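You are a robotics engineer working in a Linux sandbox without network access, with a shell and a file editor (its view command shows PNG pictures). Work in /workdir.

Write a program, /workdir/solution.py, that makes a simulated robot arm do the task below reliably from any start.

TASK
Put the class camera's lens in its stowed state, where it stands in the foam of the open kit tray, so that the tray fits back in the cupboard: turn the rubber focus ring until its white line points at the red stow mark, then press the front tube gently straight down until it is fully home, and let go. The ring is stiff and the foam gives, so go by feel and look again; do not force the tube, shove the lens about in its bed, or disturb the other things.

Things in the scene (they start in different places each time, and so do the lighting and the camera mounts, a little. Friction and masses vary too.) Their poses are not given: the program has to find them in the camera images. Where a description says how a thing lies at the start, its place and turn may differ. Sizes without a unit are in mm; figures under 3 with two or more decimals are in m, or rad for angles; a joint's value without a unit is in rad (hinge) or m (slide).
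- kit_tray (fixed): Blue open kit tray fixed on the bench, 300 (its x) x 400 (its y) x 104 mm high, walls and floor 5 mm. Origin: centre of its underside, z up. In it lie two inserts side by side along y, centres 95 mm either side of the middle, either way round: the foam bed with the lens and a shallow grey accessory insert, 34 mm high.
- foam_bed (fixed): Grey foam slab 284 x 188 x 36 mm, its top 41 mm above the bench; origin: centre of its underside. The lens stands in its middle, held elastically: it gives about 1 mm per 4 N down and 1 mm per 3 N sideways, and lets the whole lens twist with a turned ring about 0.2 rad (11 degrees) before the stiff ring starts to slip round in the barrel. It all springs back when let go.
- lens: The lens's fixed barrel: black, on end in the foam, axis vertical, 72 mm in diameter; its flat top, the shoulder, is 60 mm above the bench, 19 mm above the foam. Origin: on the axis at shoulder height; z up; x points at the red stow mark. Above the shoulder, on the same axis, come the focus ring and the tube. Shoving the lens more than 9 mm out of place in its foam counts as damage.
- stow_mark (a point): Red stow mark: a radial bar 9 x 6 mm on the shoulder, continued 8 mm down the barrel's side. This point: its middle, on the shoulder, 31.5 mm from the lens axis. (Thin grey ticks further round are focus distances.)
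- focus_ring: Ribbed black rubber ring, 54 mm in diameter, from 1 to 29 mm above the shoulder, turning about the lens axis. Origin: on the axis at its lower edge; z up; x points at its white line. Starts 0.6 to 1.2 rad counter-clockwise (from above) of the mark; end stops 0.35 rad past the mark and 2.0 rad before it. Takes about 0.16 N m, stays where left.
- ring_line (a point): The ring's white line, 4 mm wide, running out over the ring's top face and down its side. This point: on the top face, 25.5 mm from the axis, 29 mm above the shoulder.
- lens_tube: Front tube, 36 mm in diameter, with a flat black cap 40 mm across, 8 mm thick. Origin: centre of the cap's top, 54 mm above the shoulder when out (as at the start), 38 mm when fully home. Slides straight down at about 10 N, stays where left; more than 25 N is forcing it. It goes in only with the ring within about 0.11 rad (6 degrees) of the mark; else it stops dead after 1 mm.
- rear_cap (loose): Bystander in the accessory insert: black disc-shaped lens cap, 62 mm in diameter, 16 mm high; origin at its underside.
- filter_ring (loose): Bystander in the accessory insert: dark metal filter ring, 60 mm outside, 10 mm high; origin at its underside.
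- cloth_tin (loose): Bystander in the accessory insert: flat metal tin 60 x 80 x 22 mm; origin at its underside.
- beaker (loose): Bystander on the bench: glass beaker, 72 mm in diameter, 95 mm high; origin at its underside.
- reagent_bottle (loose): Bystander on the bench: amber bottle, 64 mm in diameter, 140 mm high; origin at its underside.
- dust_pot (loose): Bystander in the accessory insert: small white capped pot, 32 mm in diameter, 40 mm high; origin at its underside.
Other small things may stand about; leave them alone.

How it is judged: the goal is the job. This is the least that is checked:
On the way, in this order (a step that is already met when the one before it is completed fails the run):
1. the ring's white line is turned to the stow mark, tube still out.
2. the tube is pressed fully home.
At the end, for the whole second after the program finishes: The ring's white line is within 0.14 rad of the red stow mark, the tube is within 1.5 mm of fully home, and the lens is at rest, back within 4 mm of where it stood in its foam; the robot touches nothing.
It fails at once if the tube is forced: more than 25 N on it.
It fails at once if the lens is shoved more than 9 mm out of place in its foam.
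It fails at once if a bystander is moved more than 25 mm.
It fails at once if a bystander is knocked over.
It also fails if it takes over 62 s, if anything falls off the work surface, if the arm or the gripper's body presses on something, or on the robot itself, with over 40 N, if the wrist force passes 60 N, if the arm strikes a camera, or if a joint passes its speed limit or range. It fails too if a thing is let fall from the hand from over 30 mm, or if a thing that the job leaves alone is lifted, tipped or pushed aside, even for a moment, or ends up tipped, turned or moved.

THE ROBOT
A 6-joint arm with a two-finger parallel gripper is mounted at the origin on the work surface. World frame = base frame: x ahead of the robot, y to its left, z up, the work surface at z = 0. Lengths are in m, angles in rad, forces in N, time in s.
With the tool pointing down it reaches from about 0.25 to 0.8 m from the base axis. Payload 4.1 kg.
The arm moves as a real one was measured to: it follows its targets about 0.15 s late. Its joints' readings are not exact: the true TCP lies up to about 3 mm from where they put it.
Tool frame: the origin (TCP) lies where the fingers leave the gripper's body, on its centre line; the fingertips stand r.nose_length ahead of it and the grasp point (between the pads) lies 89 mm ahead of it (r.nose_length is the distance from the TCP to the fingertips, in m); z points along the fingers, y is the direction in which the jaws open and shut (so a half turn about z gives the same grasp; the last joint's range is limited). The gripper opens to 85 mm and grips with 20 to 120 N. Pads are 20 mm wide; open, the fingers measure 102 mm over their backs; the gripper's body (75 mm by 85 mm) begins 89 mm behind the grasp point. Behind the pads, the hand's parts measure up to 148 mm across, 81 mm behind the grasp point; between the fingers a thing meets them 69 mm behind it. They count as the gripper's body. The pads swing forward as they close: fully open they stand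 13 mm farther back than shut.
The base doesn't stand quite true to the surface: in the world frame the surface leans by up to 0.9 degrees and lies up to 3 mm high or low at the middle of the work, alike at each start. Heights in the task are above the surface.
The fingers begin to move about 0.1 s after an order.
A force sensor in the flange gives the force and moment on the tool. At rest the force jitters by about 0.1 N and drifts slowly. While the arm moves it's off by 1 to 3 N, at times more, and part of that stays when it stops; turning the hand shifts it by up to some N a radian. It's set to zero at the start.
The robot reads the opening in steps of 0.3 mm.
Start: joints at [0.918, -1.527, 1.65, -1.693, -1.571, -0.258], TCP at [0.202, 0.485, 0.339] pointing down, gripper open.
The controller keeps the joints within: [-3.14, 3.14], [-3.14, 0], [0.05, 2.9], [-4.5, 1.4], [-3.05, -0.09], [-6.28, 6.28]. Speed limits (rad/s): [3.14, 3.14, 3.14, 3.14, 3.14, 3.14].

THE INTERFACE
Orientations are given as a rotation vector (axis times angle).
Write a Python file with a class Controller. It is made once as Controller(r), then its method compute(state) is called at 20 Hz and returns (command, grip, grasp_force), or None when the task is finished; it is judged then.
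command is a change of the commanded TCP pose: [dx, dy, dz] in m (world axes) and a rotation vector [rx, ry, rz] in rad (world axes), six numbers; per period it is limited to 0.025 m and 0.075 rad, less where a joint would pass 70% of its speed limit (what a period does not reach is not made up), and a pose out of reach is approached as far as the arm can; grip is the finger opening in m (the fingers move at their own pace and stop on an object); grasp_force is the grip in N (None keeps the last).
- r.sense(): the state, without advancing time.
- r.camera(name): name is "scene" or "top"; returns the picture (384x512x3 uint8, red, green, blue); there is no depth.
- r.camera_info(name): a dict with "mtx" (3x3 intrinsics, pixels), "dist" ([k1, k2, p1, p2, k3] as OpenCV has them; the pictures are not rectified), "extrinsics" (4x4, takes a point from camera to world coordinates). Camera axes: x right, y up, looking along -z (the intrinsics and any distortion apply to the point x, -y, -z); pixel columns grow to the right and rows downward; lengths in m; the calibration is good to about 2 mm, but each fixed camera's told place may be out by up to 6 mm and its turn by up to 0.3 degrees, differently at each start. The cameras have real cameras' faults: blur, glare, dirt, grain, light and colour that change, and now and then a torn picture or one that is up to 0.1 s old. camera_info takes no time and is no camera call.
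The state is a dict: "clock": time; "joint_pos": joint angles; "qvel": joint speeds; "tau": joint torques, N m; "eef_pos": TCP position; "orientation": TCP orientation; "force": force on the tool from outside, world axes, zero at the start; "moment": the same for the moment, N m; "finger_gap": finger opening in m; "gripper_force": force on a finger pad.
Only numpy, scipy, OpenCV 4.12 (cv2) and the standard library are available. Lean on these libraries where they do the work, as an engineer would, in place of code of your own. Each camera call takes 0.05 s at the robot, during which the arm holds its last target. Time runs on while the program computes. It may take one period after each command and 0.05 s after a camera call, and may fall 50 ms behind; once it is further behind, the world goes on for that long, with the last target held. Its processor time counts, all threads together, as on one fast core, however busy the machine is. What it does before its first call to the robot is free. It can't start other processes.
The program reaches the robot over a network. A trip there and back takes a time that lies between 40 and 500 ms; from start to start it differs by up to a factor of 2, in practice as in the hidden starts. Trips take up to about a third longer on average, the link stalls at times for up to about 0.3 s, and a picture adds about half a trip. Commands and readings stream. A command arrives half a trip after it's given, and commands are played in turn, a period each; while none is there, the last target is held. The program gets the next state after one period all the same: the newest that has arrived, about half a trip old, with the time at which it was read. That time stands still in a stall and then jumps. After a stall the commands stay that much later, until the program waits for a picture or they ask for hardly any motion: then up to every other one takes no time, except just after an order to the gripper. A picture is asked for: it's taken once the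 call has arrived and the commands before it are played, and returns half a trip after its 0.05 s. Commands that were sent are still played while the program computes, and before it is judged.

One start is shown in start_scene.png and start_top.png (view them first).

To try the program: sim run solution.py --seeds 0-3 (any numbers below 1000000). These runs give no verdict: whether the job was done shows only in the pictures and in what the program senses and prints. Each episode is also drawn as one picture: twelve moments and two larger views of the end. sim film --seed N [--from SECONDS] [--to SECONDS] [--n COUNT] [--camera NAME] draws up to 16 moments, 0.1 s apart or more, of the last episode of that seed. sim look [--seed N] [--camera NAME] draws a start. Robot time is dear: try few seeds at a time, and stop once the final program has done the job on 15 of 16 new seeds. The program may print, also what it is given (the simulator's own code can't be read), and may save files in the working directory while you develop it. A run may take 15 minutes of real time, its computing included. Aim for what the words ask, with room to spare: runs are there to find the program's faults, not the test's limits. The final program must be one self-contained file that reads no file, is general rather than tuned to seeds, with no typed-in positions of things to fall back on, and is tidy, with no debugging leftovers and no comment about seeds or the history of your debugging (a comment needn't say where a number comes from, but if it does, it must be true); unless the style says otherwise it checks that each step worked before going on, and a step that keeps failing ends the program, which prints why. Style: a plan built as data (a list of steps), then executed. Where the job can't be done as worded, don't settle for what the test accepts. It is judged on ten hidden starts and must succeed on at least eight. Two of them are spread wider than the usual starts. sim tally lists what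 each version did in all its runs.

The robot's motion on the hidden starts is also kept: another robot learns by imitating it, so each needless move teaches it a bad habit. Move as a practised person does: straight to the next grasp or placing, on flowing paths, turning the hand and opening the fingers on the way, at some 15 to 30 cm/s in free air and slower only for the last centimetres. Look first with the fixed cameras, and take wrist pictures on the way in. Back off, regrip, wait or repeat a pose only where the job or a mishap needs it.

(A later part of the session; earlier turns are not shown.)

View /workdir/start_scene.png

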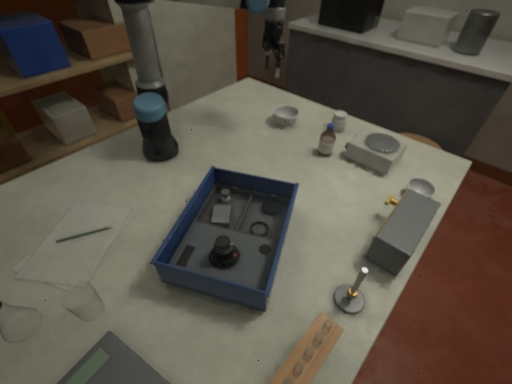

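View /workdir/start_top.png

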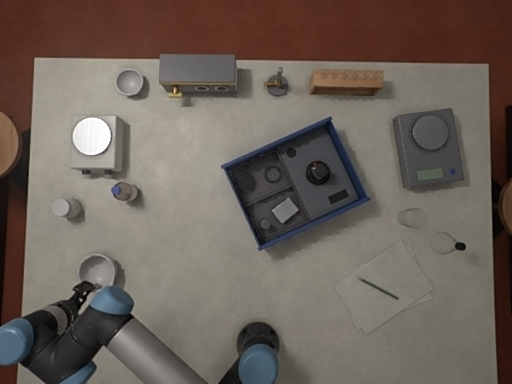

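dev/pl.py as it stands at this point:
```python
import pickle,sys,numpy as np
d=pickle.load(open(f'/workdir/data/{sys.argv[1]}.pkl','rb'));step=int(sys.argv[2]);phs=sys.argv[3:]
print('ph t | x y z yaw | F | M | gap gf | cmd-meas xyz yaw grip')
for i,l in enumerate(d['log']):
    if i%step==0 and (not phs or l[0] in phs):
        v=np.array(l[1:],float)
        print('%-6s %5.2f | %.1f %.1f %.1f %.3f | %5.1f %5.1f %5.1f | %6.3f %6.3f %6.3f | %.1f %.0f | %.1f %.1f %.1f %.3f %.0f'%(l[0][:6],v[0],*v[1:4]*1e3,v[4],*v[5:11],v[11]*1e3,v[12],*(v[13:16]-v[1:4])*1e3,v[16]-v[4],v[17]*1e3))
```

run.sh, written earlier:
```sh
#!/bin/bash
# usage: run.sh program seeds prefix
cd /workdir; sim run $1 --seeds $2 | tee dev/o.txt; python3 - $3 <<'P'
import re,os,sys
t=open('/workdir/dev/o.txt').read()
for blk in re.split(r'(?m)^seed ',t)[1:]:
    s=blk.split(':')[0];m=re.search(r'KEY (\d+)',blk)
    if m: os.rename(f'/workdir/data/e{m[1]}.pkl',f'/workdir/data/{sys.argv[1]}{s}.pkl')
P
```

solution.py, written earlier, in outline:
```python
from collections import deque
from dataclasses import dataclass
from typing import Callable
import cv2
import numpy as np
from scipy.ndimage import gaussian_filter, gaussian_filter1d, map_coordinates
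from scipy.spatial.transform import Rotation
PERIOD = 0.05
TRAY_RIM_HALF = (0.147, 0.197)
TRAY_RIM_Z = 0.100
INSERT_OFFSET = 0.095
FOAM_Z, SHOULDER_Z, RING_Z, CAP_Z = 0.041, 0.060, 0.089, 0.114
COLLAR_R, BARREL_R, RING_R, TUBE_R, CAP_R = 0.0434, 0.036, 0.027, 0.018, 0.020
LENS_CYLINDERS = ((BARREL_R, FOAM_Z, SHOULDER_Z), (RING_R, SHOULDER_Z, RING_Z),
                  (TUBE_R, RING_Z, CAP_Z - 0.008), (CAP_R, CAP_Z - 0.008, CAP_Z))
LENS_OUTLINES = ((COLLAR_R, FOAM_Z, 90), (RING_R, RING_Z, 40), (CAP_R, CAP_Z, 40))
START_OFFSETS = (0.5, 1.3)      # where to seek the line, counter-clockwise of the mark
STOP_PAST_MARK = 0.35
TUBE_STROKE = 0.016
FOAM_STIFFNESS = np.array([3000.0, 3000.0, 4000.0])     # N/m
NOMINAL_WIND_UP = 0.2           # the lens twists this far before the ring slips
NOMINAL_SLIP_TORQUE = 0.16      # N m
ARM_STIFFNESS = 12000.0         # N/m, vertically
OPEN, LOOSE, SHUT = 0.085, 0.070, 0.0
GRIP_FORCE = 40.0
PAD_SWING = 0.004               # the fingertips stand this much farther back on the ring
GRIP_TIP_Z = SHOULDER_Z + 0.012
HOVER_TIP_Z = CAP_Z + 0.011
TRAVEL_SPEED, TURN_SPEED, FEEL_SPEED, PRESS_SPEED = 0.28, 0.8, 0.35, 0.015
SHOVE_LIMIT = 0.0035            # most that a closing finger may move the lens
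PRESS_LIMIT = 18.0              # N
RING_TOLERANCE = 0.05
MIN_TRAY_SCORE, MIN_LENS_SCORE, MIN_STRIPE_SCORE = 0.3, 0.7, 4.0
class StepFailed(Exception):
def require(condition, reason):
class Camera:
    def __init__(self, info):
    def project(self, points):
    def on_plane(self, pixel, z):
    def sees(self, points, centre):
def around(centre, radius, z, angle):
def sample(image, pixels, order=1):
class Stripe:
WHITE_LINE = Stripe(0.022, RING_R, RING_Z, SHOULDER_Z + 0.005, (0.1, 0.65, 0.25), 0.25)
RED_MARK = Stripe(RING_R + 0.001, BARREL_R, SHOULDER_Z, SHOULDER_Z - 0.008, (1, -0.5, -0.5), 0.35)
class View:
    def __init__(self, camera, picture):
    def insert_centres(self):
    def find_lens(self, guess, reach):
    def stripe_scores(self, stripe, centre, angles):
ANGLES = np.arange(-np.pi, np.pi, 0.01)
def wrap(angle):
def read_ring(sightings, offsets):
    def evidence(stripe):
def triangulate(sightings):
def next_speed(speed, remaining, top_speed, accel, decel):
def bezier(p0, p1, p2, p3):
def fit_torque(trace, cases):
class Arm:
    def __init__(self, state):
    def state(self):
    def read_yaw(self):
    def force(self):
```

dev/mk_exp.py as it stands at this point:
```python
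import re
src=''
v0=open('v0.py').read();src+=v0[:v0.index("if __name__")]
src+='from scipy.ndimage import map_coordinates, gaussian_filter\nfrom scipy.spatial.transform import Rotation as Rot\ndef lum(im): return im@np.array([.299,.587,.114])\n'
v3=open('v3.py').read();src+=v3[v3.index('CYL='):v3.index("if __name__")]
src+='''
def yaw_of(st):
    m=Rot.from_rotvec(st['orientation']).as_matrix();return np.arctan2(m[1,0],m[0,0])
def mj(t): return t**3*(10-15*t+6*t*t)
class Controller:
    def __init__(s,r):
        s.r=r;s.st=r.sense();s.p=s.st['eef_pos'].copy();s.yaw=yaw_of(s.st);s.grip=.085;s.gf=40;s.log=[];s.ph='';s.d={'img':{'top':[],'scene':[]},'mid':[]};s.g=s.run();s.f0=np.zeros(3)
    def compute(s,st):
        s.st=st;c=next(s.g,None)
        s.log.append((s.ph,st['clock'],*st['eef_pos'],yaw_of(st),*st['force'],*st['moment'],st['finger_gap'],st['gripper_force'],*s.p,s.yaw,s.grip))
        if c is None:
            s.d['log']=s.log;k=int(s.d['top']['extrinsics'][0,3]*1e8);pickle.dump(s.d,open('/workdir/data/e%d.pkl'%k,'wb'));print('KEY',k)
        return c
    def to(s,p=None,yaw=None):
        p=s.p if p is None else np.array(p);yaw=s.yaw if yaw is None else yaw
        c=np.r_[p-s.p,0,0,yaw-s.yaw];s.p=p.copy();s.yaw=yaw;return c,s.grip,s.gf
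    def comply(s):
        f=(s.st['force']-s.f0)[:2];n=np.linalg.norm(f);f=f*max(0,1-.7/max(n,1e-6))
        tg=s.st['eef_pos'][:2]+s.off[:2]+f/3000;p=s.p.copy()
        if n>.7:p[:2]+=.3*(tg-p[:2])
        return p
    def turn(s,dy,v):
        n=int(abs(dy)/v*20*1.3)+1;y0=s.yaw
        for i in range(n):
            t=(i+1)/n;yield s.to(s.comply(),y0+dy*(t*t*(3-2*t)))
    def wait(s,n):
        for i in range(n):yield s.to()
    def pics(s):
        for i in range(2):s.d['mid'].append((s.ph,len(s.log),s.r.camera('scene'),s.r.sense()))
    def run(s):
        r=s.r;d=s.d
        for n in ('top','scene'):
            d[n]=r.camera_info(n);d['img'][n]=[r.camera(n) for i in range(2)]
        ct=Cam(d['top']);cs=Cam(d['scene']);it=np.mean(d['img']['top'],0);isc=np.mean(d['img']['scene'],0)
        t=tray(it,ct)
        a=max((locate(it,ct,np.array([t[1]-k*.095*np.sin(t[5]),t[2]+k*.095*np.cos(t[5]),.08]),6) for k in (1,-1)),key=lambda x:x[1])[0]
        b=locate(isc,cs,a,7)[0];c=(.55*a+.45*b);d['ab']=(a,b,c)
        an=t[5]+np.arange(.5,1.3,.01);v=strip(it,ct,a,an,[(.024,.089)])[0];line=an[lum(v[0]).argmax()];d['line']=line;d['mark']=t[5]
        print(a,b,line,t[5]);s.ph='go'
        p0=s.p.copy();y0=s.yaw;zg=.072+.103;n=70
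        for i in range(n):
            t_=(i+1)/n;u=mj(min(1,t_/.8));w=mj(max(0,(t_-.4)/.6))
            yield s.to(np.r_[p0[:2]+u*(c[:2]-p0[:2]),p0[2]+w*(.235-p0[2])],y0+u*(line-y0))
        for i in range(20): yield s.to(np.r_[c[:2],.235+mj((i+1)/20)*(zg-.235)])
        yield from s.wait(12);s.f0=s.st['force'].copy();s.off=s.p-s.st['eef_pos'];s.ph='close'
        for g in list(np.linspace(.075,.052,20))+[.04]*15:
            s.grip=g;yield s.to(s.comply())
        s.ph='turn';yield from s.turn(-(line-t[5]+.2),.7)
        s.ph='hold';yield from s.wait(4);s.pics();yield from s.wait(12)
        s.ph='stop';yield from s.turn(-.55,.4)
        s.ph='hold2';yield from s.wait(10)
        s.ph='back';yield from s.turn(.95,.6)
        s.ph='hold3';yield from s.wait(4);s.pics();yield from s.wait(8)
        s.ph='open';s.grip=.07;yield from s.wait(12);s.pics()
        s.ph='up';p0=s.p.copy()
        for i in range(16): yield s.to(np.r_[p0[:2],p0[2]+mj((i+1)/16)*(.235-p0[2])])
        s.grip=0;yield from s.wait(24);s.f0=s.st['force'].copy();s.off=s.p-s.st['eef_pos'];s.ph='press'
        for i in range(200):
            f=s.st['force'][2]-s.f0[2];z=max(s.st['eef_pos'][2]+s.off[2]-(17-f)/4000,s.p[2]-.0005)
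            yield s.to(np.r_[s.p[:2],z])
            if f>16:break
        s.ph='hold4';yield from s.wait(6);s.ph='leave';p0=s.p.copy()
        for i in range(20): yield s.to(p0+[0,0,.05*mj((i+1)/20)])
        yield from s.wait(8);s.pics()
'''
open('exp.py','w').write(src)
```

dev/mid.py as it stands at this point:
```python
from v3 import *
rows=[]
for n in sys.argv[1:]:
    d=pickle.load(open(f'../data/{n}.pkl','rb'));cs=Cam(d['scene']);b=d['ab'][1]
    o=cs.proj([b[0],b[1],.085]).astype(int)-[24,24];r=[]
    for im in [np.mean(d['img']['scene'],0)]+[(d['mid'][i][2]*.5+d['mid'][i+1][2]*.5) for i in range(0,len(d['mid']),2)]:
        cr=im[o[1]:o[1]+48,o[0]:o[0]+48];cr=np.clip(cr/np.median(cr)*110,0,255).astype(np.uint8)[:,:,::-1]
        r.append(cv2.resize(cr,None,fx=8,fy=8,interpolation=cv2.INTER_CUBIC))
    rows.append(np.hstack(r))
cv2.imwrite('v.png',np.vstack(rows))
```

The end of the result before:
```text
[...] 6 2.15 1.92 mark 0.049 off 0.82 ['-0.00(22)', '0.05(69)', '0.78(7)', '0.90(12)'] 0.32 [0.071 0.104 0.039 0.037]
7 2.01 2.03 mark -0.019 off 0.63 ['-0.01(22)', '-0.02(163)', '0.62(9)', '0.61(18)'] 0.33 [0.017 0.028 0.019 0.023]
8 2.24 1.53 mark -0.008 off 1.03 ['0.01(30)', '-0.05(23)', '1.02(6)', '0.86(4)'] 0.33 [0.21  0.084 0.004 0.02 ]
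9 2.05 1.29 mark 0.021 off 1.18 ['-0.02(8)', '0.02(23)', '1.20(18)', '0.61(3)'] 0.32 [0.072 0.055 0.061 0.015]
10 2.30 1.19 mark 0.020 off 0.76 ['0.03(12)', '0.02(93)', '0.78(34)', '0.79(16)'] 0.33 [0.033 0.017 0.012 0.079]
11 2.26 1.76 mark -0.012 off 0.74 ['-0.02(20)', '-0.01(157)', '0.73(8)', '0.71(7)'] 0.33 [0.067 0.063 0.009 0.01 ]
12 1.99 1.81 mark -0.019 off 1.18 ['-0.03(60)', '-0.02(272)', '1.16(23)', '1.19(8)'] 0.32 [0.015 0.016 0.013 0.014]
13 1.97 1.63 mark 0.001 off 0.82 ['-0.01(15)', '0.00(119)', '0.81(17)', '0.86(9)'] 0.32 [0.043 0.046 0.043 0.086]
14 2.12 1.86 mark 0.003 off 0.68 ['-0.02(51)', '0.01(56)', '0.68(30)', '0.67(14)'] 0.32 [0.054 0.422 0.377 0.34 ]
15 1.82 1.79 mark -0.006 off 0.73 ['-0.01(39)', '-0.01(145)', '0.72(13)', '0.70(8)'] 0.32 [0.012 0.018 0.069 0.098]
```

```bash
cd /workdir/dev; cat > wrap.txt <<'E'

# ---- dev wrapper
import pickle
MODE='@MODE@'
D={'pics':[],'log':[],'notes':{}}
_C=Controller
_so=Job.seen_offset
def so(self,frames):
    o=_so(self,frames);print('  seen',frames,None if o is None else round(o,3));return o
Job.seen_offset=so
def probe(self):
    arm=self.arm;y0=arm.yaw;tr=[];found=False;w=self.wound
    for _ in range(3): yield arm.give_way()
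    t0=np.mean([s['moment'][2] for s in arm.recent])-arm.torque_zero if w==1 else self.slip_torque
    def goal():
        nonlocal found
        found=found or arm.torque>t0+.07
        return arm.yaw if found else y0-2
    yield from arm.twist(goal,.35,tr)
    tr=[t for t in tr if t[0]>(.05 if w==1 else .5)]
    _,stop,_=fit_torque(tr,[(0,e) for e in np.arange(.06,tr[-1][0],.005)])
    true=stop-.35-(0 if w==1 else 2*self.wind_up)
    print('  TRUE offset after look %.3f'%true);D['notes']['true']=true
    yaw=y0-stop+.35+2*self.wind_up
    yield from arm.twist(lambda:yaw,TURN_SPEED)
    self.seen_offset(1)
def spoil(self):
    self.offset+=float(MODE.split(':')[1]);yield self.arm.command()
if MODE=='probe': PLAN.insert(5,Step('probe',probe))
if MODE.startswith('bad'): PLAN.insert(2,Step('spoil',spoil))
if MODE.startswith('badblind'): PLAN[:]=[s for s in PLAN if s.name!='look again']
class R:
    def __init__(s,r): s.r=r;s.nose_length=r.nose_length;s.sense=r.sense;s.camera_info=r.camera_info
    def camera(s,n):
        im=s.r.camera(n);D['pics'].append((n,PH[0],len(D['log']),im));return im
PH=['']
def tag(steps):
    out=[]
    for st in steps:
        def act(job,st=st):
            PH[0]=st.action.__name__;D['notes'].setdefault('t',[]).append((PH[0],round(job.arm.state['clock'],1)))
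            yield from st.action(job)
            if PH[0]=='survey': D['notes'].update(c0=job.centre.copy(),mark=job.mark,offset=job.offset,sc=job.scene_centre)
            if PH[0]=='turn': print('  offset %.2f wind %.3f torque %.3f'%(job.offset,job.wind_up,job.slip_torque));D['notes']['wind']=job.wind_up
            if PH[0]=='hover': print('  centre error',((job.centre-D['notes']['c0'])*1e3).round(1));D['notes']['c1']=job.centre.copy()
        out.append(Step(st.name,act,st.tries,tuple(tag(st.recovery))))
    return out
PLAN[:]=tag(PLAN)
class Controller(_C):
    def __init__(s,r):
        for n in('top','scene'):D[n]=r.camera_info(n)
        super().__init__(R(r))
    def compute(s,st):
        c=super().compute(st);a=s.job.arm
        D['log'].append((PH[0],st['clock'],*st['eef_pos'],a.read_yaw,*a.force,*st['moment'][:2],a.torque,st['finger_gap'],st['gripper_force'],*a.position,a.yaw,a.opening))
        if c is None:
            L=D['log'];g=np.array([l[6:9] for l in L if l[0] in('grip','turn')]);p=np.array([(l[4],l[8]) for l in L if l[0]=='press'])
            if len(g): print('  max shove mm %.1f'%(np.linalg.norm(g/[2.6,2.6,3.6],axis=1).max()))
            if len(p): print('  press: median F %.1f max %.1f'%(np.median(p[p[:,1]>4,1]),p[:,1].max()),'touch z %.1f low %.1f'%(p[p[:,1]>4,0].max()*1e3,p[:,0].min()*1e3))
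            print('  ',' '.join('%s@%.1f'%t for t in D['notes']['t']))
            k=int(D['top']['extrinsics'][0,3]*1e8);pickle.dump(D,open('/workdir/data/e%d.pkl'%k,'wb'));print('KEY',k)
        return c
E
cat > go.sh <<'E'
#!/bin/bash
# go.sh mode seeds prefix
cd /workdir; (cat solution.py; sed "s/@MODE@/$1/" dev/wrap.txt) > dev/logged.py; dev/run.sh dev/logged.py $2 $3 | grep -v -e KEY -e drawn -e printed: | sed 's/(forces smoothed.*limit)//'
E
chmod +x go.sh; ./go.sh probe 5-8 p
```

```text
seed 5: ran (20.51 s, 0.25 s of it while the program computed)
  peaks : {'wrist_N': 15.16, 'joint_speed': 0.25}
      offset 0.81 wind 0.205 torque 0.142
      seen 1 0.04
      TRUE offset after look -0.025
      seen 1 0.02
      centre error [ 1.1 -1. ]
    Done: the tube is home.
      max shove mm 1.5
      press: median F 10.1 max 13.0 touch z 220.3 low 201.8
       survey@0.0 reach@1.1 grip@4.5 turn@5.6 look_again@7.5 probe@7.5 hover@11.9 press@13.5 withdraw@18.2
seed 6: ran (37.07 s, 0.25 s of it while the program computed)
  peaks : {'wrist_N': 16.52, 'joint_speed': 0.25}
      offset 0.81 wind 0.220 torque 0.220
      seen 1 -0.07
      seen 2 -0.06
      seen 1 -0.01
      TRUE offset after look -0.215
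      seen 1 0.26
      centre error [ 1.5 -1.8]
    Trying again to press the tube home: the tube stopped after 2.0 mm
      centre error [ 1.3 -1.4]
    Done: the tube is home.
      max shove mm 1.9
      press: median F 12.8 max 16.1 touch z 220.9 low 201.9
       survey@0.0 reach@0.9 grip@4.9 turn@6.4 look_again@8.4 probe@10.4 hover@14.8 press@16.5 return_to_ring@19.1 grip@21.1 turn_by_stop@22.5 hover@27.4 press@28.8 withdraw@34.6
seed 7: ran (19.76 s, 0.26 s of it while the program computed)
  peaks : {'wrist_N': 15.18, 'joint_speed': 0.25}
      offset 0.63 wind 0.195 torque 0.167
      seen 1 -0.01
      TRUE offset after look -0.020
      seen 1 -0.05
      centre error [ 0.3 -1.3]
    Done: the tube is home.
      max shove mm 1.7
      press: median F 9.3 max 12.1 touch z 220.2 low 202.1
       survey@0.0 reach@1.0 grip@4.6 turn@5.9 look_again@7.5 probe@7.5 hover@11.6 press@13.4 withdraw@17.4
seed 8: ran (22.33 s, 0.26 s of it while the program computed)
  peaks : {'wrist_N': 16.13, 'joint_speed': 0.25}
      offset 1.05 wind 0.180 torque 0.142
      seen 1 -0.03
      TRUE offset after look 0.000
      seen 1 None
      centre error [-6.5  4.2]
    Done: the tube is home.
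      max shove mm 3.6
      press: median F 9.9 max 12.7 touch z 217.1 low 198.9
       survey@0.0 reach@1.3 grip@4.2 turn@6.5 look_again@8.8 probe@8.8 hover@13.1 press@14.9 withdraw@19.8
4 run
```

```bash
cd /workdir/dev; python3 pl.py p6 3 grip turn look_again probe | head -70| cut -c1-120; python3 pl.py p8 2 grip | cut -c1-120;  python3 pl.py p8 3 hover press | cut -c1-120
```

```bash
cd /workdir/dev; cat > mid2.py <<'E'
import sys,pickle,numpy as np,cv2
sys.path.insert(0,'/workdir');import solution as S
T=[]
for n in sys.argv[1:]:
    d=pickle.load(open(f'../data/{n}.pkl','rb'));cam=S.Camera(d['scene']);c=d['notes']['sc']
    o=cam.project([*c,.08]).astype(int)-[22,22];seen=set()
    for nm,ph,i,im in d['pics']:
        if nm!='scene' or ph=='survey' or (ph,i) in seen:continue
        seen.add((ph,i))
        v=S.View(cam,im);sc,cc=v.find_lens(c,1);m,off=S.read_ring([(v,cc)],(-.45,.9))
        cr=im[o[1]:o[1]+44,o[0]:o[0]+44];cr=np.clip(cr/np.median(cr)*110,0,255).astype(np.uint8)[:,:,::-1]
        cr=cv2.resize(cr,None,fx=8,fy=8,interpolation=cv2.INTER_CUBIC)
        w=v.stripe_scores(S.WHITE_LINE,cc,m+np.arange(-3.14,3.14,.01))
        cv2.polylines(cr,[np.c_[np.arange(300)+26,340-w[164:464]*3].astype(np.int32)],0,(0,255,0));cv2.line(cr,(176,300),(176,350),(0,0,255))
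        cv2.putText(cr,f'{n} {ph[:4]} {off and round(off,2)} w{w[269:404].max():.0f}',(4,16),0,.55,(0,255,255),1);T.append(cr)
while len(T)%5:T.append(T[0]*0)
cv2.imwrite('v.png',np.vstack([np.hstack(T[i:i+5]) for i in range(0,len(T),5)]))
E
python3 mid2.py p5 p6 p7 p8
```

View /workdir/dev/v.png

```text
ph t | x y z yaw | F | M | gap gf | cmd-meas xyz yaw grip
grip    4.95 | 654.7 -52.5 176.6 0.698 |  -0.2   0.1  -0.2 | -0.048 -0.018  0.001 | 70.0 0 | 0.1 -0.0 -0.9 -0.000 63
grip    5.12 | 654.8 -52.5 175.8 0.698 |  -0.1  -0.4  -0.1 | -0.043 -0.020 -0.004 | 70.0 0 | 0.0 -0.0 -0.1 -0.000 63
grip    5.27 | 654.8 -52.6 175.7 0.698 |  -0.7  -0.6   0.1 | -0.044 -0.017 -0.011 | 70.0 0 | -0.0 0.0 -0.0 -0.000 63
grip    5.39 | 654.8 -52.5 175.7 0.698 |  -0.5  -0.1  -0.3 | -0.043 -0.022 -0.021 | 65.1 0 | -0.0 -0.1 0.0 -0.000 59
grip    5.56 | 654.8 -52.5 175.7 0.698 |  -0.4  -0.6   0.2 | -0.041 -0.015 -0.011 | 63.2 0 | -0.0 -0.1 0.0 -0.000 56
grip    5.72 | 654.8 -52.5 175.7 0.699 |  -0.4  -0.2   0.2 | -0.047 -0.016 -0.012 | 63.2 0 | 0.0 -0.1 0.0 -0.000 56
grip    5.88 | 654.8 -52.5 175.7 0.698 |  -0.2  -0.3   0.3 | -0.042 -0.024 -0.020 | 60.3 0 | 0.0 -0.0 0.0 -0.000 54
grip    5.99 | 654.9 -52.6 175.8 0.698 |   0.4  -0.7   0.4 | -0.333 -0.274 -0.007 | 56.4 1 | 0.1 -0.1 0.0 -0.000 50
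grip    6.17 | 654.9 -52.7 175.9 0.698 |   0.4  -0.9   0.4 | -0.312 -0.258 -0.005 | 56.4 1 | 0.1 -0.1 0.0 0.000 50
grip    6.32 | 654.9 -52.7 175.8 0.698 |   3.4  -3.5   1.5 | -1.109 -0.946 -0.002 | 55.1 2 | 0.5 -0.5 0.2 0.000 27
turn    6.47 | 655.2 -53.0 176.3 0.698 |   1.3  -2.6   3.1 | -0.743 -0.547 -0.015 | 50.9 41 | 0.4 -0.6 0.4 -0.015 27
turn    6.62 | 655.2 -53.1 176.3 0.698 |   1.3  -2.0   2.9 | -0.691 -0.538 -0.004 | 50.9 41 | 0.4 -0.7 0.6 -0.075 27
turn    6.78 | 655.3 -53.3 176.5 0.698 |   1.1  -1.4   2.6 | -0.546 -0.412 -0.013 | 50.9 41 | 0.3 -0.5 0.6 -0.180 27
turn    6.89 | 655.5 -53.5 176.6 0.694 |   0.5  -1.2   2.1 | -0.345 -0.294  0.011 | 50.9 41 | 0.1 -0.3 0.5 -0.296 27
turn    7.08 | 655.6 -53.8 177.0 0.649 |   0.1  -0.5   0.8 | -0.228 -0.306  0.046 | 50.9 41 | 0.1 -0.1 0.2 -0.370 27
turn    7.22 | 655.7 -53.8 177.1 0.571 |   0.9  -0.7   0.4 | -0.231 -0.299  0.123 | 50.9 41 | 0.2 -0.2 0.1 -0.412 27
turn    7.38 | 655.7 -53.8 177.2 0.452 |   1.1  -1.0   0.4 | -0.185 -0.275  0.204 | 50.9 41 | 0.2 -0.2 0.1 -0.414 27
turn    7.52 | 655.8 -53.9 177.3 0.340 |   1.4  -1.9  -0.4 | -0.136 -0.276  0.217 | 50.9 41 | 0.4 -0.4 0.0 -0.422 27
turn    7.65 | 655.8 -53.9 177.3 0.234 |   1.2  -1.2  -0.3 | -0.087 -0.244  0.224 | 50.9 41 | 0.4 -0.5 -0.1 -0.427 27
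turn    7.82 | 655.9 -54.0 177.3 0.100 |   1.3  -1.8  -0.1 | -0.032 -0.212  0.241 | 50.9 41 | 0.4 -0.6 -0.0 -0.374 27
turn    7.95 | 656.0 -54.0 177.3 -0.006 |   0.6  -2.1   0.3 |  0.067 -0.132  0.239 | 50.9 41 | 0.2 -0.7 0.0 -0.313 27
turn    8.12 | 656.1 -54.3 177.3 -0.142 |   0.1  -2.3   0.3 |  0.221 -0.097  0.265 | 50.9 42 | 0.0 -0.6 0.0 -0.190 27
turn    8.24 | 656.2 -54.3 177.3 -0.217 |   0.7  -1.5  -0.5 |  0.305 -0.096  0.272 | 50.9 41 | 0.1 -0.6 -0.0 -0.115 27
look_a  8.43 | 656.2 -54.4 177.3 -0.296 |   0.1  -0.9   0.1 |  0.399 -0.114  0.259 | 50.5 41 | 0.1 -0.6 -0.0 -0.031 27
look_a  9.39 | 656.2 -54.7 177.3 -0.331 |   0.1  -1.1   0.2 |  0.608 -0.100  0.256 | 50.5 41 | 0.0 -0.3 0.0 0.050 27
look_a  9.53 | 656.2 -54.7 177.3 -0.327 |  -0.1  -1.0   0.2 |  0.603 -0.099  0.251 | 50.5 41 | -0.0 -0.3 0.0 0.136 27
look_a  9.68 | 656.2 -54.7 177.3 -0.297 |  -0.2  -1.0   0.3 |  0.597 -0.068  0.222 | 50.5 41 | 0.1 -0.3 0.0 0.226 27
look_a  9.81 | 656.2 -54.8 177.3 -0.235 |   0.4  -0.7   0.6 |  0.617 -0.068  0.162 | 50.5 41 | 0.1 -0.4 0.1 0.274 27
look_a  9.99 | 656.2 -54.8 177.3 -0.105 |  -0.1   0.0  -0.2 |  0.648 -0.029  0.042 | 50.5 42 | 0.0 -0.3 0.1 0.220 27
look_a 10.15 | 656.2 -54.9 177.3 0.011 |   0.7   0.0   0.7 |  0.617  0.024 -0.051 | 50.5 42 | 0.0 -0.1 0.1 0.148 27
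look_a 10.30 | 656.2 -54.9 177.2 0.092 |   0.4   0.1   0.2 |  0.614  0.033 -0.102 | 50.5 42 | 0.0 -0.1 0.2 0.076 27
probe  10.72 | 656.2 -54.8 177.4 0.168 |  -0.4   0.5   0.3 |  0.592  0.056 -0.123 | 50.5 42 | 0.0 -0.2 0.0 0.001 27
probe  10.88 | 656.2 -54.8 177.3 0.168 |  -0.2   0.9   0.1 |  0.589  0.053 -0.121 | 50.5 42 | 0.0 -0.2 0.1 -0.015 27
probe  11.02 | 656.2 -54.8 177.4 0.168 |  -0.6   0.7   0.2 |  0.582  0.058 -0.131 | 50.5 42 | -0.0 -0.1 0.0 -0.065 27
probe  11.18 | 656.2 -54.8 177.3 0.156 |   0.3   0.0   0.4 |  0.555  0.027 -0.095 | 50.5 42 | -0.0 -0.1 0.0 -0.106 27
probe  11.31 | 656.2 -54.7 177.3 0.122 |   0.8   0.2  -0.3 |  0.548  0.008 -0.063 | 50.5 42 | 0.1 -0.2 0.1 -0.123 27
probe  11.48 | 656.2 -54.6 177.3 0.063 |   0.4  -0.1   0.3 |  0.528 -0.014  0.001 | 50.5 42 | 0.1 -0.2 0.1 -0.117 27
probe  11.63 | 656.2 -54.6 177.3 0.011 |   0.2  -0.8  -0.2 |  0.504 -0.005  0.044 | 50.5 42 | 0.1 -0.3 0.0 -0.118 27
probe  11.77 | 656.2 -54.6 177.4 -0.033 |   1.3  -0.1   0.1 |  0.532 -0.022  0.090 | 50.5 42 | 0.2 -0.2 0.0 -0.126 27
probe  11.93 | 656.2 -54.6 177.3 -0.091 |   0.5  -1.1   0.3 |  0.531 -0.009  0.150 | 50.5 42 | 0.2 -0.2 0.0 -0.121 27
probe  12.08 | 656.3 -54.6 177.3 -0.143 |  -0.5  -1.0   0.3 |  0.525  0.035  0.185 | 50.5 42 | 0.1 -0.3 0.1 -0.121 27
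probe  12.22 | 656.3 -54.5 177.3 -0.193 |  -0.1  -1.0   0.4 |  0.531  0.045  0.232 | 50.5 42 | -0.0 -0.3 0.1 -0.124 27
probe  12.38 | 656.3 -54.6 177.3 -0.248 |  -0.2  -1.7   0.6 |  0.539  0.018  0.260 | 50.5 42 | -0.0 -0.4 0.1 -0.121 27
probe  12.52 | 656.3 -54.6 177.3 -0.275 |   0.4  -1.5   0.1 |  0.527 -0.036  0.284 | 50.5 42 | 0.0 -0.4 0.1 -0.146 27
probe  12.68 | 656.3 -54.6 177.3 -0.315 |  -0.3  -1.3   0.1 |  0.554 -0.053  0.282 | 50.5 42 | 0.0 -0.5 0.0 -0.159 27
probe  12.83 | 656.3 -54.7 177.3 -0.368 |  -0.5  -1.1  -0.5 |  0.603 -0.092  0.278 | 50.5 41 | -0.0 -0.5 -0.0 -0.123 27
probe  12.98 | 656.3 -54.8 177.3 -0.420 |  -0.3  -1.5  -0.4 |  0.656 -0.089  0.278 | 50.5 42 | -0.1 -0.4 -0.0 -0.071 27
probe  13.12 | 656.3 -54.8 177.3 -0.468 |   0.1  -1.3   0.1 |  0.703 -0.127  0.278 | 50.5 42 | 0.1 -0.5 -0.1 -0.009 27
probe  13.25 | 656.2 -54.9 177.3 -0.486 |  -0.1  -1.6  -0.2 |  0.724 -0.162  0.291 | 50.5 42 | 0.0 -0.5 -0.0 0.069 27
probe  13.42 | 656.3 -55.0 177.2 -0.483 |  -0.3  -1.3   0.1 |  0.802 -0.137  0.286 | 50.5 42 | -0.0 -0.4 0.0 0.171 27
probe  13.57 | 656.3 -55.0 177.2 -0.442 |  -0.4  -1.2   0.7 |  0.801 -0.079  0.251 | 50.5 42 | -0.0 -0.4 0.0 0.250 27
probe  13.72 | 656.3 -55.0 177.2 -0.352 |   0.7  -0.6   0.0 |  0.839 -0.079  0.149 | 50.5 42 | -0.0 -0.4 0.0 0.280 27
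probe  13.86 | 656.2 -55.0 177.2 -0.252 |   0.6  -0.8   0.7 |  0.817 -0.044  0.068 | 50.5 42 | 0.0 -0.3 0.2 0.300 27
probe  14.01 | 656.2 -55.1 177.3 -0.133 |   0.1   0.1  -0.0 |  0.798 -0.026 -0.039 | 50.5 42 | 0.0 -0.3 0.1 0.301 27
probe  14.18 | 656.2 -55.0 177.3 0.007 |   0.5   0.9   0.1 |  0.792  0.001 -0.107 | 50.5 42 | 0.1 -0.2 0.1 0.265 27
probe  14.32 | 656.2 -55.0 177.3 0.120 |   0.0   1.9   0.0 |  0.763  0.023 -0.105 | 50.5 42 | 0.1 0.1 0.1 0.222 27
probe  14.48 | 656.2 -55.0 177.3 0.235 |   0.5   1.3   0.2 |  0.708  0.062 -0.127 | 50.5 42 | -0.0 0.3 0.0 0.143 27
probe  14.59 | 656.2 -54.8 177.3 0.297 |   0.3   1.6   0.5 |  0.610  0.075 -0.145 | 50.5 42 | 0.0 0.4 0.1 0.087 27
probe  14.59 | 656.2 -54.8 177.3 0.297 |   0.3   1.6   0.5 |  0.610  0.075 -0.145 | 50.5 42 | 0.1 0.5 0.1 0.087 27
grip   21.23 | 656.3 -54.3 176.1 0.383 |   0.0   0.4   0.1 | -0.057 -0.041 -0.005 | 70.0 0 | 0.0 -0.0 -0.3 -0.000 63
grip   21.38 | 656.3 -54.3 175.7 0.383 |   0.3   0.4   0.4 | -0.062 -0.035  0.009 | 70.0 0 | 0.0 -0.0 -0.0 -0.000 63
grip   21.55 | 656.3 -54.3 175.7 0.383 |   0.3   0.5   0.3 | -0.068 -0.035 -0.007 | 70.0 0 | 0.0 -0.0 0.0 -0.000 63
grip   21.69 | 656.3 -54.3 175.7 0.384 |  -0.2   0.4   0.3 | -0.076 -0.042  0.001 | 63.2 0 | 0.0 -0.0 0.0 -0.000 57
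grip   21.85 | 656.3 -54.4 175.7 0.383 |   0.1   0.4   0.4 | -0.062 -0.049 -0.001 | 63.2 0 | 0.0 0.0 0.0 -0.000 57
grip   21.98 | 656.2 -54.4 175.6 0.383 |   0.3  -0.1   0.4 | -0.072 -0.031  0.001 | 63.2 0 | 0.1 0.0 0.1 0.000 56
grip   22.15 | 656.3 -54.3 175.7 0.384 |  -0.1   0.0   0.5 | -0.059 -0.033 -0.007 | 56.4 0 | 0.0 -0.0 -0.0 -0.000 50
grip   22.29 | 656.3 -54.3 175.7 0.383 |  -0.0   0.5   0.2 | -0.069 -0.032 -0.006 | 56.4 0 | 0.0 -0.0 0.0 -0.000 50
grip   22.45 | 656.3 -54.3 175.7 0.383 |  -0.2   0.2   0.4 | -0.066 -0.036 -0.002 | 56.4 0 | 0.0 -0.0 0.0 -0.000 50
ph t | x y z yaw | F | M | gap gf | cmd-meas xyz yaw grip
grip    4.22 | 482.5 225.8 177.0 1.288 |  -0.2   0.5   0.2 | -0.003 -0.001 -0.007 | 70.0 0 | 0.0 0.0 -1.3 -0.000 63
grip    4.31 | 482.5 225.8 176.1 1.289 |   0.7   0.1   1.1 | -0.005  0.005  0.000 | 70.0 0 | 0.1 -0.0 -0.2 -0.000 63
grip    4.42 | 482.5 225.8 175.8 1.288 |   0.8   0.0   0.9 | -0.005  0.007 -0.003 | 70.0 0 | 0.1 0.0 0.1 -0.000 63
grip    4.52 | 482.5 225.8 175.7 1.288 |   0.7  -0.4   0.8 | -0.008  0.006 -0.001 | 70.0 0 | 0.1 0.0 0.2 -0.000 63
grip    4.58 | 482.5 225.8 175.7 1.288 |   0.3   0.2   0.7 | -0.002  0.004 -0.003 | 70.0 0 | 0.1 0.0 0.2 0.000 63
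grip    4.72 | 482.5 225.8 175.7 1.288 |   0.8  -0.2   0.8 | -0.001 -0.001 -0.007 | 66.4 0 | 0.1 0.0 0.2 -0.000 60
grip    4.82 | 482.5 225.8 175.7 1.289 |  -0.2   0.5   1.2 |  0.039  0.146 -0.006 | 63.2 0 | 0.1 0.0 0.2 -0.000 57
grip    4.92 | 482.5 225.8 175.8 1.289 |  -0.1   0.5   1.0 |  0.035  0.162 -0.003 | 63.2 0 | 0.0 0.0 0.1 -0.000 57
grip    5.03 | 482.6 225.8 175.8 1.288 |   0.0   0.1   1.0 |  0.045  0.170 -0.007 | 63.2 0 | -0.0 0.1 0.2 -0.000 57
grip    5.09 | 482.6 225.8 175.8 1.288 |   0.2   0.2   1.4 |  0.041  0.177  0.003 | 63.2 0 | 0.0 0.1 0.2 -0.000 57
grip    5.22 | 482.5 225.9 175.8 1.289 |  -2.1   0.9   3.0 |  0.249  0.890  0.009 | 60.6 1 | -0.2 0.1 0.4 -0.000 56
grip    5.30 | 482.3 226.0 175.8 1.289 |  -6.2   1.4   5.9 |  0.560  2.157  0.013 | 57.0 3 | -1.1 0.2 1.0 -0.000 55
grip    5.42 | 482.2 226.1 175.9 1.289 |  -6.3   1.6   5.7 |  0.549  2.165  0.012 | 56.7 3 | -1.7 0.3 1.2 -0.001 55
grip    5.53 | 482.1 226.1 175.9 1.289 |  -6.2   1.1   6.1 |  0.554  2.165  0.021 | 56.7 4 | -1.9 0.4 1.4 -0.001 55
grip    5.59 | 482.1 226.2 175.9 1.289 |  -6.1   1.6   5.5 |  0.566  2.162  0.006 | 56.7 4 | -1.9 0.5 1.4 -0.001 55
grip    5.69 | 482.0 226.2 176.0 1.289 |  -7.7   2.4   6.4 |  0.752  2.654  0.019 | 56.4 4 | -2.1 0.6 1.4 -0.000 55
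grip    5.82 | 481.2 226.4 176.4 1.289 |  -5.8   1.3   4.3 |  0.533  1.944  0.025 | 55.4 3 | -1.7 0.4 1.1 -0.000 27
grip    5.92 | 480.5 226.6 176.9 1.289 |  -4.4   1.0   3.5 |  0.421  1.559  0.023 | 55.1 3 | -1.2 0.3 0.8 -0.000 27
grip    5.98 | 480.3 226.6 177.0 1.289 |  -3.8   0.6   3.4 |  0.381  1.390  0.019 | 55.1 2 | -1.2 0.3 0.8 -0.000 27
grip    6.12 | 480.0 226.8 177.2 1.289 |  -3.6   0.3   3.0 |  0.321  1.223  0.017 | 54.8 2 | -1.0 0.1 0.7 -0.000 27
grip    6.22 | 479.8 226.8 177.2 1.289 |  -3.5   0.2   2.6 |  0.297  1.126  0.024 | 54.8 2 | -1.0 0.1 0.6 -0.000 27
grip    6.31 | 479.5 226.9 177.4 1.289 |  -3.7   0.6   5.4 |  0.317  1.393  0.011 | 50.2 42 | -0.9 0.1 0.9 -0.000 27
grip    6.42 | 479.2 227.0 177.7 1.289 |  -3.1   0.6   4.8 |  0.262  1.170  0.010 | 50.2 42 | -0.8 0.1 0.9 -0.000 27
ph t | x y z yaw | F | M | gap gf | cmd-meas xyz yaw grip
hover  13.12 | 476.2 230.4 178.9 0.384 |  -0.3  -1.6   0.1 | -1.304 -0.392 -0.226 | 50.2 42 | -0.1 -0.4 -0.1 0.034 70
hover  13.62 | 476.2 229.7 178.9 0.418 |   0.0  -1.0   0.3 | -0.878 -0.375 -0.217 | 50.2 42 | -0.1 0.3 0.0 0.001 70
hover  13.76 | 476.2 229.7 178.9 0.418 |  -0.3  -1.0   0.1 | -0.886 -0.373 -0.221 | 50.9 34 | -0.2 0.3 -0.0 0.000 70
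hover  13.93 | 476.0 230.0 178.8 0.418 |  -1.6   2.7   0.4 | -0.002 -0.002 -0.059 | 70.0 0 | -0.0 0.0 10.5 0.000 70
hover  14.07 | 476.0 230.0 178.8 0.418 |  -1.5   2.6   0.2 | -0.003 -0.012 -0.052 | 70.0 0 | -0.0 -0.0 34.7 -0.000 70
hover  14.21 | 475.9 230.0 181.0 0.418 |  -1.6   2.6  -0.4 | -0.000  0.004 -0.046 | 70.0 0 | 0.1 0.0 48.7 0.000 0
hover  14.38 | 476.0 230.0 196.8 0.418 |  -1.4   3.2  -0.2 | -0.003 -0.004 -0.047 | 70.0 0 | -0.0 0.0 35.9 -0.000 0
hover  14.52 | 476.3 230.1 216.8 0.418 |  -1.2   2.6   0.5 | -0.004 -0.013 -0.039 | 70.0 0 | -0.2 -0.0 15.9 0.000 0
hover  14.66 | 476.2 230.0 228.9 0.418 |  -1.9   2.5   0.9 |  0.008 -0.000 -0.048 | 54.1 0 | -0.2 -0.0 3.8 -0.000 0
hover  14.75 | 476.1 230.0 231.6 0.419 |  -1.5   2.3  -0.2 | -0.001 -0.010 -0.042 | 40.5 0 | -0.1 -0.0 1.1 -0.000 0
press  14.96 | 476.1 230.0 232.6 0.418 |  -0.0  -0.1  -0.1 | -0.001 -0.015  0.000 | 9.1 0 | -0.0 -0.0 -1.4 -0.000 0
press  15.11 | 476.0 230.0 232.7 0.419 |  -0.1   0.2  -0.2 | -0.001 -0.009 -0.001 | 0.0 0 | 0.0 -0.0 -3.7 -0.000 0
press  15.26 | 476.1 230.0 232.3 0.418 |   0.3   0.3   0.4 | -0.009 -0.007 -0.014 | 0.0 0 | -0.0 0.0 -5.2 -0.000 0
press  15.42 | 476.0 230.0 230.4 0.418 |   0.6   0.3   0.3 | -0.007 -0.008  0.003 | 0.0 0 | -0.0 0.0 -5.0 -0.000 0
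press  15.53 | 476.0 230.0 228.9 0.418 |  -0.4   0.3   1.2 |  0.005 -0.006 -0.010 | 0.0 0 | -0.0 0.0 -5.1 -0.000 0
press  15.72 | 476.0 230.0 226.5 0.418 |   0.4   0.2   0.5 | -0.006 -0.008  0.002 | 0.0 0 | -0.0 0.0 -4.9 -0.000 0
press  15.82 | 476.0 230.0 225.3 0.418 |  -0.0  -0.0   1.2 | -0.002  0.005 -0.012 | 0.0 0 | 0.0 0.0 -5.1 -0.000 0
press  16.02 | 476.0 230.0 223.0 0.419 |   0.7   0.3   0.3 |  0.001 -0.007 -0.004 | 0.0 0 | -0.0 -0.0 -4.8 -0.000 0
press  16.18 | 476.0 230.0 221.0 0.418 |  -0.1  -0.1   0.9 |  0.003  0.000  0.003 | 0.0 0 | 0.0 0.0 -4.8 -0.000 0
press  16.32 | 476.0 230.0 219.5 0.419 |  -0.1  -0.1   0.9 | -0.004  0.007  0.001 | 0.0 0 | -0.0 0.0 -5.0 -0.000 0
press  16.48 | 476.1 230.0 217.6 0.418 |  -0.4   0.6   3.2 | -0.018  0.060 -0.011 | -0.0 1 | -0.0 0.0 -4.6 -0.000 0
press  16.62 | 476.2 230.0 216.3 0.419 |  -0.8   0.6   7.6 | -0.083  0.247 -0.013 | -0.0 3 | -0.2 -0.0 -3.9 -0.000 0
press  16.75 | 476.3 230.0 215.1 0.418 |  -1.7  -0.3  10.2 | -0.119  0.359 -0.002 | -0.0 5 | -0.3 0.0 -3.1 0.000 0
press  16.93 | 476.3 230.1 213.6 0.418 |  -1.3  -0.5   9.9 | -0.118  0.338  0.001 | -0.0 5 | -0.3 -0.1 -2.9 -0.000 0
press  17.07 | 476.3 230.0 213.0 0.418 |  -1.2  -0.5  10.0 | -0.125  0.346 -0.008 | -0.0 4 | -0.3 -0.0 -3.2 -0.000 0
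press  17.19 | 476.3 230.1 212.5 0.418 |  -1.8   0.1  10.2 | -0.139  0.353 -0.013 | -0.0 5 | -0.3 -0.0 -3.2 -0.000 0
press  17.37 | 476.3 230.1 211.3 0.419 |  -1.0  -0.2   9.5 | -0.129  0.338 -0.007 | -0.0 5 | -0.2 -0.0 -3.0 -0.000 0
press  17.52 | 476.3 230.1 210.5 0.418 |  -1.6  -0.3   9.7 | -0.124  0.327  0.001 | -0.0 4 | -0.3 -0.0 -3.2 -0.000 0
press  17.60 | 476.3 230.0 210.2 0.418 |  -1.7  -0.3   9.7 | -0.127  0.331 -0.006 | -0.0 5 | -0.3 -0.0 -3.4 -0.000 0
press  17.82 | 476.3 230.0 208.7 0.418 |  -1.6  -0.3   9.6 | -0.138  0.314  0.003 | -0.0 5 | -0.3 -0.0 -2.9 -0.000 0
press  17.97 | 476.3 230.1 208.3 0.418 |  -1.1  -0.6   9.8 | -0.138  0.326 -0.001 | -0.0 4 | -0.3 -0.1 -3.3 -0.000 0
press  18.12 | 476.3 230.0 207.6 0.418 |  -1.3  -0.7   9.9 | -0.146  0.320 -0.005 | -0.0 5 | -0.3 -0.0 -3.2 0.000 0
press  18.27 | 476.3 230.1 206.5 0.419 |  -0.7   0.1   9.6 | -0.157  0.308 -0.008 | -0.0 5 | -0.3 -0.1 -3.1 -0.000 0
press  18.41 | 476.3 230.1 205.8 0.418 |  -0.8  -0.2   9.4 | -0.151  0.306 -0.008 | -0.0 5 | -0.3 -0.0 -3.2 -0.000 0
press  18.57 | 476.3 230.0 205.0 0.418 |  -0.9  -0.4   9.8 | -0.159  0.307 -0.000 | -0.0 5 | -0.3 -0.0 -3.2 -0.000 0
press  18.71 | 476.3 230.1 204.2 0.418 |  -1.2  -0.5   9.8 | -0.158  0.302 -0.005 | -0.0 5 | -0.3 -0.1 -3.1 -0.000 0
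press  18.86 | 476.3 230.1 203.4 0.419 |  -1.5  -0.2  10.0 | -0.163  0.291 -0.007 | -0.0 5 | -0.3 -0.1 -3.1 -0.000 0
press  18.98 | 476.3 230.1 202.7 0.419 |  -1.4  -0.1  10.2 | -0.164  0.293 -0.015 | -0.0 5 | -0.3 -0.0 -3.2 -0.000 0
press  19.18 | 476.3 230.0 201.8 0.418 |  -1.5  -0.4  10.1 | -0.177  0.285 -0.007 | -0.0 5 | -0.3 -0.0 -3.0 -0.000 0
press  19.29 | 476.3 230.1 201.1 0.419 |  -1.4  -0.5  10.4 | -0.169  0.277 -0.005 | -0.0 5 | -0.3 -0.0 -3.1 -0.000 0
press  19.46 | 476.3 230.1 200.3 0.418 |  -1.4  -0.3  10.1 | -0.174  0.285 -0.010 | -0.0 5 | -0.3 -0.0 -3.1 -0.000 0
press  19.62 | 476.3 230.0 199.5 0.418 |  -1.5   0.3  10.8 | -0.190  0.302 -0.012 | -0.0 5 | -0.3 -0.0 -3.0 -0.000 0
press  19.76 | 476.4 230.1 198.9 0.418 |  -1.7  -0.4  12.7 | -0.218  0.400 -0.004 | -0.0 6 | -0.4 -0.0 -2.7 -0.000 0
```

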